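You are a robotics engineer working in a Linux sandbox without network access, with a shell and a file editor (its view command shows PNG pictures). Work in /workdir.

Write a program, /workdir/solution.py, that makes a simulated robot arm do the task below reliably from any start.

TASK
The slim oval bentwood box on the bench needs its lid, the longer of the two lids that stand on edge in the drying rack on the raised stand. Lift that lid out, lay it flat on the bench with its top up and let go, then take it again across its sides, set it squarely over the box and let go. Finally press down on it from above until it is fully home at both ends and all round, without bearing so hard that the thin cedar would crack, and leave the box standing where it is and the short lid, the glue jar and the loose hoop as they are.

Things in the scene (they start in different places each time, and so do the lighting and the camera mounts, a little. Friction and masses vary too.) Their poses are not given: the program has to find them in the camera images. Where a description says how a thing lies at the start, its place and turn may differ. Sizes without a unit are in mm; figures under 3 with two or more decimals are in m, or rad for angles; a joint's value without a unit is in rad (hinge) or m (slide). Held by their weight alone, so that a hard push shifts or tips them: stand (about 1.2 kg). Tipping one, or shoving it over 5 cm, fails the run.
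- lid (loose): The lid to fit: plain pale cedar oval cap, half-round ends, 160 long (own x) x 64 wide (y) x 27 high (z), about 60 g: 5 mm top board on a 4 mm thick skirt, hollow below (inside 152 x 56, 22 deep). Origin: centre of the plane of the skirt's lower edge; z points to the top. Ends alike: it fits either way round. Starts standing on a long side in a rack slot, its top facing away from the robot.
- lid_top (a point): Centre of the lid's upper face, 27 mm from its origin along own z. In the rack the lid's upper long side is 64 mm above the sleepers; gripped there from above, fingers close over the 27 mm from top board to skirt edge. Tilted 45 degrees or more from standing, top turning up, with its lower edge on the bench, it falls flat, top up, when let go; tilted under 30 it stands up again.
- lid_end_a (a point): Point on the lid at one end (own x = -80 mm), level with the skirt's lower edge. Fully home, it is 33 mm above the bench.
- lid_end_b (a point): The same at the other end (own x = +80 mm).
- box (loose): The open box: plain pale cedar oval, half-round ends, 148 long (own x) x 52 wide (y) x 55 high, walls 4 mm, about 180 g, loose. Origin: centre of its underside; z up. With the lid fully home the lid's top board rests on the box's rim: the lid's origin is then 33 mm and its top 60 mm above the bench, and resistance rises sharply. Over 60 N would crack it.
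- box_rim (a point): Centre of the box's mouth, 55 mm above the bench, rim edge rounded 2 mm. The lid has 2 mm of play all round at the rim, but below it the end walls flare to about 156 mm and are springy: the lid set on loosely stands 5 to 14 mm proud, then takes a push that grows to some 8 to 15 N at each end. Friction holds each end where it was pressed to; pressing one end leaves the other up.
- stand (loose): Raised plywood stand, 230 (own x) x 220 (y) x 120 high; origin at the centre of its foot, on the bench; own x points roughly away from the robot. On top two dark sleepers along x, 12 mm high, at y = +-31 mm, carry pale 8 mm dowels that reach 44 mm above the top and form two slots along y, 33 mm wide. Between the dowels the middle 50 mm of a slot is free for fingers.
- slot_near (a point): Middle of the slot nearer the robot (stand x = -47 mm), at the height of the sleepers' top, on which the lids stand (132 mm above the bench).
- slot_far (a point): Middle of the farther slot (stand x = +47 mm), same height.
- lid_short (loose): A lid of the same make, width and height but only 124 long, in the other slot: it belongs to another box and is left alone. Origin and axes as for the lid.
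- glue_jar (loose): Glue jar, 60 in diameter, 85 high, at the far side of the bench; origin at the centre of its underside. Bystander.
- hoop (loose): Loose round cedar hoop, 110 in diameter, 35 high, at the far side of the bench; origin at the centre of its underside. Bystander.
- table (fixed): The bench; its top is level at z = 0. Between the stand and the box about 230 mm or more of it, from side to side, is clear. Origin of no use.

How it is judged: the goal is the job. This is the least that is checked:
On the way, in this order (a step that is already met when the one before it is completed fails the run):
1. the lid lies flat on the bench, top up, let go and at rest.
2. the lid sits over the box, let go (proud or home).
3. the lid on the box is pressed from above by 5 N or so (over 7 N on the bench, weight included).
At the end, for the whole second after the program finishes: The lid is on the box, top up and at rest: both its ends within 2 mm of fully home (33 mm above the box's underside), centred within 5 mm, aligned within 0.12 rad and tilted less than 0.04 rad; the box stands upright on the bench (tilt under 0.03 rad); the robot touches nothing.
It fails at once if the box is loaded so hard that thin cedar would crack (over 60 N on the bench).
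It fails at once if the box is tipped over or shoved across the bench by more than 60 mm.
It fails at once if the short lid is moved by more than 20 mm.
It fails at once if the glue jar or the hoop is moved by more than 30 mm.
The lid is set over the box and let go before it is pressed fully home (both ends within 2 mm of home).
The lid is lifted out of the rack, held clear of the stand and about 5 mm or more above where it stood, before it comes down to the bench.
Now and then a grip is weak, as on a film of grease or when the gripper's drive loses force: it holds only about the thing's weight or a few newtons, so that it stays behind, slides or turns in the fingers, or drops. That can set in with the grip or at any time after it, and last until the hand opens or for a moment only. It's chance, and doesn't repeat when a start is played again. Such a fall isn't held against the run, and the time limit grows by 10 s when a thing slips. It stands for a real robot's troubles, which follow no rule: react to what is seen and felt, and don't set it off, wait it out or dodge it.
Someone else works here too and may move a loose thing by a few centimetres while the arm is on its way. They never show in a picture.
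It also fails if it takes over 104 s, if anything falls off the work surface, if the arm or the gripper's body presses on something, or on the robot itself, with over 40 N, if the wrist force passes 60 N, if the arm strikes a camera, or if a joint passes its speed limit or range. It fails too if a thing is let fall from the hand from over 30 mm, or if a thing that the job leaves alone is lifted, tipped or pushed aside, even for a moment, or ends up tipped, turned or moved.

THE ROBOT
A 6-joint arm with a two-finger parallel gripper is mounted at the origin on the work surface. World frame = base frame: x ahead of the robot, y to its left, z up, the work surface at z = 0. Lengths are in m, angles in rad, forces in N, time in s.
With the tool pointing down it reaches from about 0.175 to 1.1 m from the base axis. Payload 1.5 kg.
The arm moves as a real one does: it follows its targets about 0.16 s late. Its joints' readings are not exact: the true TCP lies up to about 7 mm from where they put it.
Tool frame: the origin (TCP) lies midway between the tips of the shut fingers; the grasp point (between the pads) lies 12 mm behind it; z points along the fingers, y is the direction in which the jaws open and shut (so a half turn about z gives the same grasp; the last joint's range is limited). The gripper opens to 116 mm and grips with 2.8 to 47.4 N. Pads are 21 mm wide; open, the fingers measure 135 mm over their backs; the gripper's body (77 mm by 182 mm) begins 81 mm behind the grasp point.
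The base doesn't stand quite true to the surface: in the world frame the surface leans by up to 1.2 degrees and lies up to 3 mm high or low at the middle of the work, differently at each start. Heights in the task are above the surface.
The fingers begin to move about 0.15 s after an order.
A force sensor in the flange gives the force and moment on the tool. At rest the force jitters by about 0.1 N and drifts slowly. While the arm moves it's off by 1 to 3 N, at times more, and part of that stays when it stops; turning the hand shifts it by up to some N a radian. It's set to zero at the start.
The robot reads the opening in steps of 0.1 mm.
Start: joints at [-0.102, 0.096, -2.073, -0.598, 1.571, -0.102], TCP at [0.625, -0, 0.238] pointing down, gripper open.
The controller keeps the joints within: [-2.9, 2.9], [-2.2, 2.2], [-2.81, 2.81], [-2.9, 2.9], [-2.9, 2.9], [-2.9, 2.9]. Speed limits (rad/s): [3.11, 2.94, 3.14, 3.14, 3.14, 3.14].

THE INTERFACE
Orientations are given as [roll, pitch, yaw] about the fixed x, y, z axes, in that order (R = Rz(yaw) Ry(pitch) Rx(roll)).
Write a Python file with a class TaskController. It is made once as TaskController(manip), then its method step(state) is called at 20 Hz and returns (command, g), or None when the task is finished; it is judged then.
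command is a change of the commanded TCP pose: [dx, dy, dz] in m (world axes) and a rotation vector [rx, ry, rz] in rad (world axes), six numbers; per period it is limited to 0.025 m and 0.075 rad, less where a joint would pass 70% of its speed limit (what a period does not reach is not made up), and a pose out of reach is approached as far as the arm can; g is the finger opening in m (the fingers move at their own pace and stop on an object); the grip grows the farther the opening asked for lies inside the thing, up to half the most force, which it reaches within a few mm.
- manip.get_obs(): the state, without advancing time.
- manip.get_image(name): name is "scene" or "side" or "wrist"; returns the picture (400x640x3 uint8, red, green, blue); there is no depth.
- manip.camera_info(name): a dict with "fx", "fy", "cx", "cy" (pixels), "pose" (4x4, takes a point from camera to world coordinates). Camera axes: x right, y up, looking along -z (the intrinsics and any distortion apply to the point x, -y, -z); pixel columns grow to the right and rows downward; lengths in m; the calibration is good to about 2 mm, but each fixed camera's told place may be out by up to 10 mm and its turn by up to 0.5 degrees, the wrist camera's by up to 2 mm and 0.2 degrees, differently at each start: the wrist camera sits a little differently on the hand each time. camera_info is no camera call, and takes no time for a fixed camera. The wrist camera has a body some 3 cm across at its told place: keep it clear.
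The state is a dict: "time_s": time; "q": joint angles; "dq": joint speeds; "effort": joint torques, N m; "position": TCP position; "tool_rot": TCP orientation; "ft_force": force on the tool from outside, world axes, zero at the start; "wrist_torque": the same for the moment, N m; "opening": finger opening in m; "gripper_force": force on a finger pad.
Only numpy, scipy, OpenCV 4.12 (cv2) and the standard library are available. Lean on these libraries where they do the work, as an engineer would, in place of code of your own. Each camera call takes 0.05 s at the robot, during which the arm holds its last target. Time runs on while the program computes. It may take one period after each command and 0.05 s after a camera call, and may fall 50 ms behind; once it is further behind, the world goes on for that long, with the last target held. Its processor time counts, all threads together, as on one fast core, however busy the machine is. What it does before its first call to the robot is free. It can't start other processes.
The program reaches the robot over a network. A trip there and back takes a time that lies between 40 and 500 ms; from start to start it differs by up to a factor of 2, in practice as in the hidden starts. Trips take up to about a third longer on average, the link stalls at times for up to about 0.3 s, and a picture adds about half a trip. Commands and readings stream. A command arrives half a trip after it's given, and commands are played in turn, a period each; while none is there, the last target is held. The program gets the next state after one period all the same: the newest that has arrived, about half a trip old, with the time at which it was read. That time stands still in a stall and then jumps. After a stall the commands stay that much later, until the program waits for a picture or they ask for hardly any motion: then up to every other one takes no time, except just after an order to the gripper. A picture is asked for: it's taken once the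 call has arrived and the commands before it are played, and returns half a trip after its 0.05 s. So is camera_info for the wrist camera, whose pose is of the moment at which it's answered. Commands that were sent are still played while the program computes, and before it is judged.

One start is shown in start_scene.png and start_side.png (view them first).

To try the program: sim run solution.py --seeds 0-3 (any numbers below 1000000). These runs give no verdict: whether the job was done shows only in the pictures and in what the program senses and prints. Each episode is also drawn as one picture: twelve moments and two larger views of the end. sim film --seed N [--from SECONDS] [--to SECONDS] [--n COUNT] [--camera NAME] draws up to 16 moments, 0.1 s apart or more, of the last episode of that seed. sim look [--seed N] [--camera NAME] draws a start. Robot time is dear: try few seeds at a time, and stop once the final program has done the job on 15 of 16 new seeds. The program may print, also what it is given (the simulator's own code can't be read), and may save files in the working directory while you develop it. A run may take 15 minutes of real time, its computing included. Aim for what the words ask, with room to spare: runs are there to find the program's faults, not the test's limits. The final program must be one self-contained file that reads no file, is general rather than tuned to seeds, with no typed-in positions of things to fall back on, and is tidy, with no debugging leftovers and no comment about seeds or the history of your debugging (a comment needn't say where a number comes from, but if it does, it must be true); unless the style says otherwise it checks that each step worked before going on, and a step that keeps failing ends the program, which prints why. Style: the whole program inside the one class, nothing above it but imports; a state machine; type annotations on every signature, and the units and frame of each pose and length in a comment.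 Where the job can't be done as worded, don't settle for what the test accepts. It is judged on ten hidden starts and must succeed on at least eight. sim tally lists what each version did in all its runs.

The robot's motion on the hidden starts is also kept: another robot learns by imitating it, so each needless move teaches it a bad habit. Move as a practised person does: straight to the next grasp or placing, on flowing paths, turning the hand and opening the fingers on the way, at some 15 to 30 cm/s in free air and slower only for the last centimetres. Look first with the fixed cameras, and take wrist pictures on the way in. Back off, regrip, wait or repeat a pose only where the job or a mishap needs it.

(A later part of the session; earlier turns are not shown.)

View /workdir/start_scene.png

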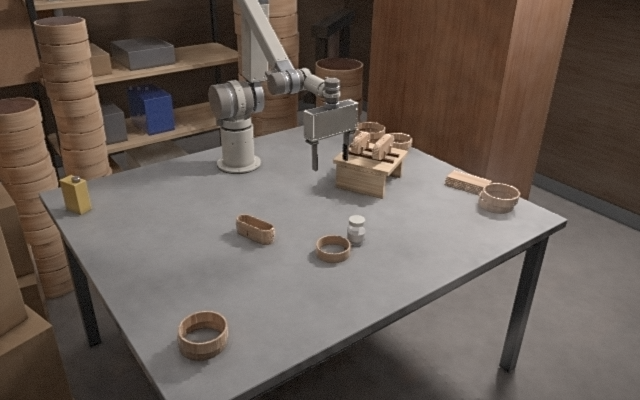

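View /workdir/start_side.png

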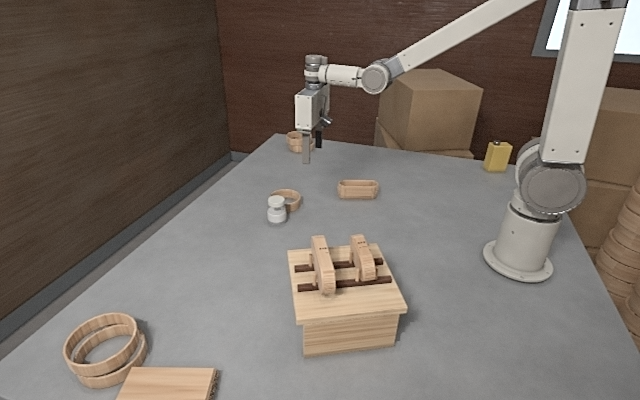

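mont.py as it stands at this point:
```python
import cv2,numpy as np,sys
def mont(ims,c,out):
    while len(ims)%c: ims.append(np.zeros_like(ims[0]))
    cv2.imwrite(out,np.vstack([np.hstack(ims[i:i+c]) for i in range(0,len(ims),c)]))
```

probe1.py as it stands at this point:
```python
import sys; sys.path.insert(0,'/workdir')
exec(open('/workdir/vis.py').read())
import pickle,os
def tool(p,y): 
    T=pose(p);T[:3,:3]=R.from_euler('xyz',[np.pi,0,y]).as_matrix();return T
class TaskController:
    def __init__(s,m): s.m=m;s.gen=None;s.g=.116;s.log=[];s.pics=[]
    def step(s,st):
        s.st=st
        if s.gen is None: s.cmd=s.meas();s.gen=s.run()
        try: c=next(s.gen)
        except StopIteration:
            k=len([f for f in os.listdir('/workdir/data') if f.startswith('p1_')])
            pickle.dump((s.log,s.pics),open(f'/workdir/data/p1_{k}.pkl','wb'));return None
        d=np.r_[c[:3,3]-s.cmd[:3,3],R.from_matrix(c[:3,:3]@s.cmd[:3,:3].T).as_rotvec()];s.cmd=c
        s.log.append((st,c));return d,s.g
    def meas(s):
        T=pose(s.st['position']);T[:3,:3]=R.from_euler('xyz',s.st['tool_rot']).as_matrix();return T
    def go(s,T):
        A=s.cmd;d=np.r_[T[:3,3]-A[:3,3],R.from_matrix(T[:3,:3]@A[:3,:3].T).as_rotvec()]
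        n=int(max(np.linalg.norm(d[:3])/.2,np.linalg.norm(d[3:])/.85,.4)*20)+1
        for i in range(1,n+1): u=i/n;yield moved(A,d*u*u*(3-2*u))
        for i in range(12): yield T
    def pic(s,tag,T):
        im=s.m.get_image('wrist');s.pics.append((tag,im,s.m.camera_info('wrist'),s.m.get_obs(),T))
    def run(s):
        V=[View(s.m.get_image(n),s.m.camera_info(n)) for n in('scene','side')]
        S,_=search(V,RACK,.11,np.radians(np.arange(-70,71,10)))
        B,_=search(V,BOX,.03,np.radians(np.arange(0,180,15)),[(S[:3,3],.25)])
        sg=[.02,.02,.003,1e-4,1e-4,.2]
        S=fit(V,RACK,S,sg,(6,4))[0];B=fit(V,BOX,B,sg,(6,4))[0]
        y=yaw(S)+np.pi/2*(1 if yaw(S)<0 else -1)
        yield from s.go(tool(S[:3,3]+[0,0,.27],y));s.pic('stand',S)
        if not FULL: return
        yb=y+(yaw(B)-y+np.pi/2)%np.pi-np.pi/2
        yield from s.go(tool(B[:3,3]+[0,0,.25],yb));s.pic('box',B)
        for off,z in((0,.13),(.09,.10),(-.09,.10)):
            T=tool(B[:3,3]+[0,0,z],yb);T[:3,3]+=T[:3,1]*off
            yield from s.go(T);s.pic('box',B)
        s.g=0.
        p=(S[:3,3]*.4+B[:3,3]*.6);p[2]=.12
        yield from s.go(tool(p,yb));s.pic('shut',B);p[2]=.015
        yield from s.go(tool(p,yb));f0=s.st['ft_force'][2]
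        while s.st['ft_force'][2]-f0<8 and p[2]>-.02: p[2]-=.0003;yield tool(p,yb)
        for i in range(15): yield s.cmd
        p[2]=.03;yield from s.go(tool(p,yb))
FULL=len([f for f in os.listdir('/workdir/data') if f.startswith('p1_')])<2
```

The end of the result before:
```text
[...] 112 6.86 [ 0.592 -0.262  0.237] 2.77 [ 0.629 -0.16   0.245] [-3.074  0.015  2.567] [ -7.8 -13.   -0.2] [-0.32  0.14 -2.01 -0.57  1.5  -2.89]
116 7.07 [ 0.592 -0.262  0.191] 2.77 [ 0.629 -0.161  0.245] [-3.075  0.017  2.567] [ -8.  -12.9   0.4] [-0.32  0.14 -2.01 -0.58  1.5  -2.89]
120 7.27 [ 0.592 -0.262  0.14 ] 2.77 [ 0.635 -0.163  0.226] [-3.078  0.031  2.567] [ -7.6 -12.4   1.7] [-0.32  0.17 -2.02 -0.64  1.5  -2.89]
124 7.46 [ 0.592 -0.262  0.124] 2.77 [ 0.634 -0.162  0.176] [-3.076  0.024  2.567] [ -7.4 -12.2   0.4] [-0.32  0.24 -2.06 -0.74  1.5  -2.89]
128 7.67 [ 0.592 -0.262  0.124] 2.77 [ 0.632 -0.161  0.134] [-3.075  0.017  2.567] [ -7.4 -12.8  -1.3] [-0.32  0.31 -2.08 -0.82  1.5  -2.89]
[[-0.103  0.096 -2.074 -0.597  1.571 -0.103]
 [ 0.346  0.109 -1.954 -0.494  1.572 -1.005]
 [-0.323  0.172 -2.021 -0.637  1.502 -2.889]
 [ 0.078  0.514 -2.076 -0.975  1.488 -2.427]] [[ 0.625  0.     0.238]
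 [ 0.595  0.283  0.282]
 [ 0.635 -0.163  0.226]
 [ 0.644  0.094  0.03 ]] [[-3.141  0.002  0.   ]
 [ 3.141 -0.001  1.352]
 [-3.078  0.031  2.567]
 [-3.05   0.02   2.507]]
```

```bash
cd /workdir; sed -i 's/^FULL=.*/FULL=False/' probe1.py; for s in 7 8 5 9 3 6 11; do sim run probe1.py --seeds $s | head -1; done
python3 - <<'E'
s=open('probe1.py').read()
a=s.index("        V=[View");b=s.index("FULL=False")
s=s[:a]+'''        s.g=0.;p=np.array([.5,-.05,.015])
        yield from s.go(tool(p,0));f0=s.st['ft_force'][2]
        while s.st['ft_force'][2]-f0<3 and p[2]>-.02: p[2]=max(p[2]-.0003,s.st['position'][2]-.0015);yield tool(p,0)
        for i in range(20): yield s.cmd
        while s.st['ft_force'][2]-f0<30:
            p[2]-=.0004
            for i in range(16): yield tool(p,0)
        p[2]=.03;yield from s.go(tool(p,0))
'''
open('probe2.py','w').write(s.replace('p1_','p2_'))
E
sim run probe2.py --seeds 8
python3 -c "
from mont import *
import pickle
o=[]
for k in range(8): o+=[pickle.load(open(f'data/p1_{k}.pkl','rb'))[1][0][1][:,:,::-1]]
mont(o,3,'a.png')
np.set_printoptions(precision=2,suppress=True,linewidth=200)
L=pickle.load(open('data/p2_0.pkl','rb'))[0]
for i,(st,c) in enumerate(L):
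  if i>24 and i%3==0: print(i,round(st['time_s'],2),c[:3,3]*1e3,st['position']*1e3,st['ft_force'].round(1))
"
```

View /workdir/a.png

```text
seed 7: ran (4.78 s, 0.31 s of it while the program computed)
seed 8: ran (4.62 s, 0.28 s of it while the program computed)
seed 5: ran (4.69 s, 0.28 s of it while the program computed)
seed 9: ran (4.71 s, 0.24 s of it while the program computed)
seed 3: ran (4.69 s, 0.28 s of it while the program computed)
seed 6: ran (4.87 s, 0.28 s of it while the program computed)
seed 11: ran (4.49 s, 0.27 s of it while the program computed)
seed 8: ran (16.11 s)
  peaks (forces smoothed over 0.04 s; joint_speed as a share of its limit): {'wrist_N': 39.28, 'joint_speed': 0.24}
seed 8 drawn, picture: /workdir/pics/film_25_8.png
1 run
27 1.28 [500. -50.  15.] [517.64 -43.4   45.17] [1.5 0.6 0.2]
30 1.42 [500. -50.  15.] [506.8  -47.33  26.62] [-0.9 -0.4 -0.8]
33 1.57 [500. -50.  15.] [501.98 -49.26  18.26] [0.  0.4 0. ]
36 1.73 [500. -50.  15.] [502.22 -49.92  17.77] [0.4 1.3 0.7]
39 1.88 [500.   -50.    15.58] [501.6  -50.03  17.08] [0.6 1.6 0.7]
42 2.03 [500.   -50.    14.81] [500.86 -50.05  16.26] [0.3 0.8 0.5]
45 2.18 [500.   -50.    14.64] [500.67 -50.1   16.14] [0.4 0.9 0.4]
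48 2.2 [500.   -50.    14.63] [500.66 -50.12  16.13] [0.4 0.9 0.3]
51 2.48 [500.   -50.    14.33] [500.38 -50.08  15.67] [0.7 1.1 0.2]
54 2.63 [500.   -50.    13.92] [500.39 -50.06  15.42] [0.9 0.4 0.1]
57 2.78 [500.   -50.    13.86] [500.44 -50.1   15.36] [0.5 0.4 0.3]
60 2.93 [500.   -50.    13.37] [500.43 -50.1   14.87] [0.1 0.2 0. ]
63 3.08 [500.   -50.    13.18] [500.35 -50.05  14.68] [0.6 0.2 0.3]
66 3.23 [500.   -50.    12.94] [500.39 -50.07  14.44] [0.6 0.6 0.3]
69 3.38 [500.   -50.    12.48] [500.27 -50.07  13.98] [ 0.5  0.3 -0. ]
72 3.52 [500.   -50.    12.27] [500.24 -50.04  13.77] [0.4 0.1 0.3]
75 3.67 [500.   -50.    11.97] [500.23 -50.03  13.47] [0.6 0.3 0.2]
78 3.83 [500.   -50.    11.52] [500.15 -49.95  13.02] [0.8 0.6 0.3]
81 3.98 [500.   -50.    11.26] [500.12 -49.92  12.76] [0.8 0.6 0. ]
84 4.13 [500.   -50.    10.85] [500.07 -49.92  12.35] [ 0.3  0.5 -0.3]
87 4.28 [500.   -50.    10.48] [499.99 -49.91  11.98] [ 0.8  0.7 -0.1]
90 4.42 [500.   -50.    10.17] [499.98 -49.89  11.67] [0.2 0.6 0. ]
93 4.58 [500.  -50.    9.7] [499.88 -49.82  11.2 ] [0.3 0.8 0.3]
96 4.72 [500.  -50.    9.4] [499.86 -49.86  10.9 ] [-0.   0.9  0.1]
99 4.88 [500.   -50.     8.95] [499.78 -49.84  10.45] [0.3 0.9 0.3]
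102 5.04 [500.   -50.     8.46] [499.69 -49.82   9.96] [0.3 0.6 0.6]
105 5.18 [500.   -50.     8.13] [499.68 -49.79   9.63] [0.3 0.6 0.6]
108 5.33 [500.   -50.     7.63] [499.57 -49.81   9.13] [0.6 0.2 0.3]
111 5.48 [500.   -50.     7.17] [499.5  -49.8    8.67] [0.3 0.2 0.9]
114 5.63 [500.  -50.    6.8] [499.63 -49.8    8.3 ] [0.4 0.5 0.5]
117 5.77 [500.   -50.     6.76] [500.54 -50.01   8.26] [ 0.1  0.2 -0.3]
120 5.92 [500.   -50.     6.37] [500.56 -50.01   7.87] [0.  0.  0.2]
123 6.08 [500.   -50.     6.13] [500.54 -50.01   7.63] [0.  0.1 0.3]
126 6.22 [500.  -50.    5.9] [500.5  -50.02   7.4 ] [ 0.  -0.2  0.3]
129 6.38 [500.   -50.     5.52] [500.41 -50.02   7.02] [0.3 0.3 0.4]
132 6.52 [500.   -50.     5.35] [500.42 -49.98   6.85] [ 0.7 -0.1  0.3]
135 6.66 [500.   -50.     5.06] [500.38 -49.99   6.56] [ 0.1 -0.2  0.1]
138 6.83 [500.   -50.     4.63] [500.27 -49.94   6.13] [ 0.5  0.1 -0.2]
141 6.96 [500.   -50.     4.44] [500.27 -49.96   5.94] [0.7 0.1 0. ]
144 7.12 [500.   -50.     4.42] [500.96 -50.12   5.92] [ 0.2  0.9 -0.1]
147 7.28 [500.   -50.     4.06] [500.96 -50.13   5.56] [ 0.4  0.3 -0.2]
150 7.42 [500.   -50.     3.89] [500.9  -50.12   5.39] [ 0.2  0.1 -0.1]
153 7.58 [500.   -50.     3.77] [500.95 -50.1    5.27] [ 0.4 -0.1  0.4]
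156 7.72 [500.   -50.     3.51] [500.91 -50.11   5.01] [0.1 0.3 0.8]
159 7.88 [500.   -50.     3.37] [500.9  -50.1    4.87] [-0.1 -0.1  1.2]
162 8.02 [500.   -50.     3.19] [500.87 -50.21   4.69] [-0.1 -0.4  1.9]
165 8.18 [500.   -50.     2.98] [500.84 -50.19   4.48] [-0.3 -1.4  1.9]
168 8.33 [500.   -50.     2.74] [500.74 -50.21   4.24] [-0.  -2.4  1.9]
171 8.48 [500.   -50.     2.35] [500.51 -50.19   3.85] [-0.6 -2.8  2. ]
174 8.63 [500.   -50.     2.22] [500.6  -50.2    3.72] [-1.3 -3.   2.3]
177 8.78 [500.   -50.     2.05] [500.69 -50.24   3.55] [-1.3 -3.7  2.2]
180 8.93 [500.   -50.     1.71] [500.55 -50.21   3.21] [-0.7 -3.4  2.1]
183 9.08 [500.   -50.     1.49] [500.5  -50.18   2.99] [-0.4 -2.9  2.2]
186 9.22 [500.  -50.    1.2] [500.47 -50.17   2.7 ] [-0.5 -3.4  2.4]
189 9.38 [500.   -50.     0.87] [500.37 -50.16   2.37] [-0.6 -3.4  2.2]
192 9.53 [500.   -50.     0.61] [500.33 -50.13   2.11] [-1.  -2.8  1.9]
195 9.68 [500.   -50.     0.25] [500.22 -50.1    1.75] [-1.1 -2.8  2.4]
198 9.81 [500.   -50.    -0.01] [500.18 -50.09   1.49] [-0.6 -3.1  2.4]
201 9.99 [500.   -50.    -0.37] [500.15 -50.11   1.13] [-0.8 -3.1  2.1]
204 10.13 [500.   -50.    -0.73] [500.07 -50.11   0.77] [-1.2 -3.1  2.1]
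207 10.28 [500.   -50.    -1.06] [500.01 -50.09   0.44] [-0.9 -3.2  2.7]
210 10.43 [500.   -50.    -1.44] [499.93 -50.06   0.06] [-1.  -3.2  2.7]
213 10.57 [500.   -50.    -1.79] [500.12 -50.07  -0.29] [-1.8 -2.8  1.9]
216 10.73 [500.   -50.    -1.99] [500.43 -50.07  -0.49] [-1.6 -2.6  2. ]
219 10.88 [500.   -50.    -2.26] [500.54 -50.09  -0.76] [-1.1 -3.1  2.2]
222 11.02 [500.   -50.    -2.44] [500.68 -50.12  -0.94] [-1.3 -3.   2.6]
225 11.02 [500.   -50.    -2.44] [500.68 -50.12  -0.94] [-1.3 -3.   2.6]
228 11.33 [500.   -50.    -2.87] [500.7  -50.12  -1.37] [-0.9 -3.3  2.4]
231 11.48 [500.   -50.    -2.92] [500.7  -50.13  -1.42] [-0.9 -3.5  1.8]
234 11.63 [500.   -50.    -3.21] [500.65 -50.13  -1.71] [-0.7 -3.8  2.1]
237 11.76 [500.   -50.    -3.44] [500.61 -50.11  -1.94] [-2.3 -3.2  5.3]
240 11.92 [500.   -50.    -3.44] [500.64 -50.13  -1.98] [-5.1 -2.7  9.2]
243 12.08 [500.   -50.    -3.44] [500.63 -50.12  -2.05] [-11.7  -1.3  19.1]
246 12.23 [500.   -50.    -3.44] [500.65 -50.15  -2.03] [-12.5  -1.3  19.6]
249 12.36 [500.   -50.    -3.44] [500.68 -50.12  -2.01] [-12.2  -1.4  19.9]
252 12.52 [500.   -50.    -3.44] [500.66 -50.13  -2.04] [-12.7  -1.4  20.1]
255 12.68 [500.   -50.    -3.44] [500.67 -50.13  -2.03] [-12.9  -1.4  19.6]
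258 12.83 [500.   -50.    -3.84] [500.69 -50.12  -2.02] [-12.4  -1.4  20.1]
261 12.98 [500.   -50.    -3.84] [500.67 -50.13  -2.03] [-12.9  -1.2  20. ]
264 13.13 [500.   -50.    -3.84] [500.7  -50.15  -2.06] [-18.2  -0.2  27.8]
267 13.28 [500.   -50.    -3.84] [500.69 -50.13  -2.1 ] [-21.4   0.7  32.7]
270 13.43 [500.   -50.    -3.84] [500.7  -50.11  -2.08] [-21.2   0.7  32.9]
273 13.58 [500.   -50.    -2.68] [500.67 -50.12  -2.09] [-21.2   0.8  32.8]
276 13.73 [500.   -50.    10.27] [500.72 -50.14  -2.07] [-21.3   0.9  32.7]
279 13.88 [500.   -50.    25.73] [500.7  -50.12  -2.07] [-21.3   0.8  32.8]
282 14.03 [500. -50.  30.] [500.57 -50.02   1.24] [-0.6  0.1 -1.2]
285 14.18 [500. -50.  30.] [503.39 -50.55  18.03] [ 0.7  0.3 -0.1]
288 14.33 [500. -50.  30.] [505.43 -51.02  31.87] [0.8 0.9 0.6]
291 14.48 [500. -50.  30.] [502.18 -50.28  31.73] [ 0.7  1.1 -0.5]
```

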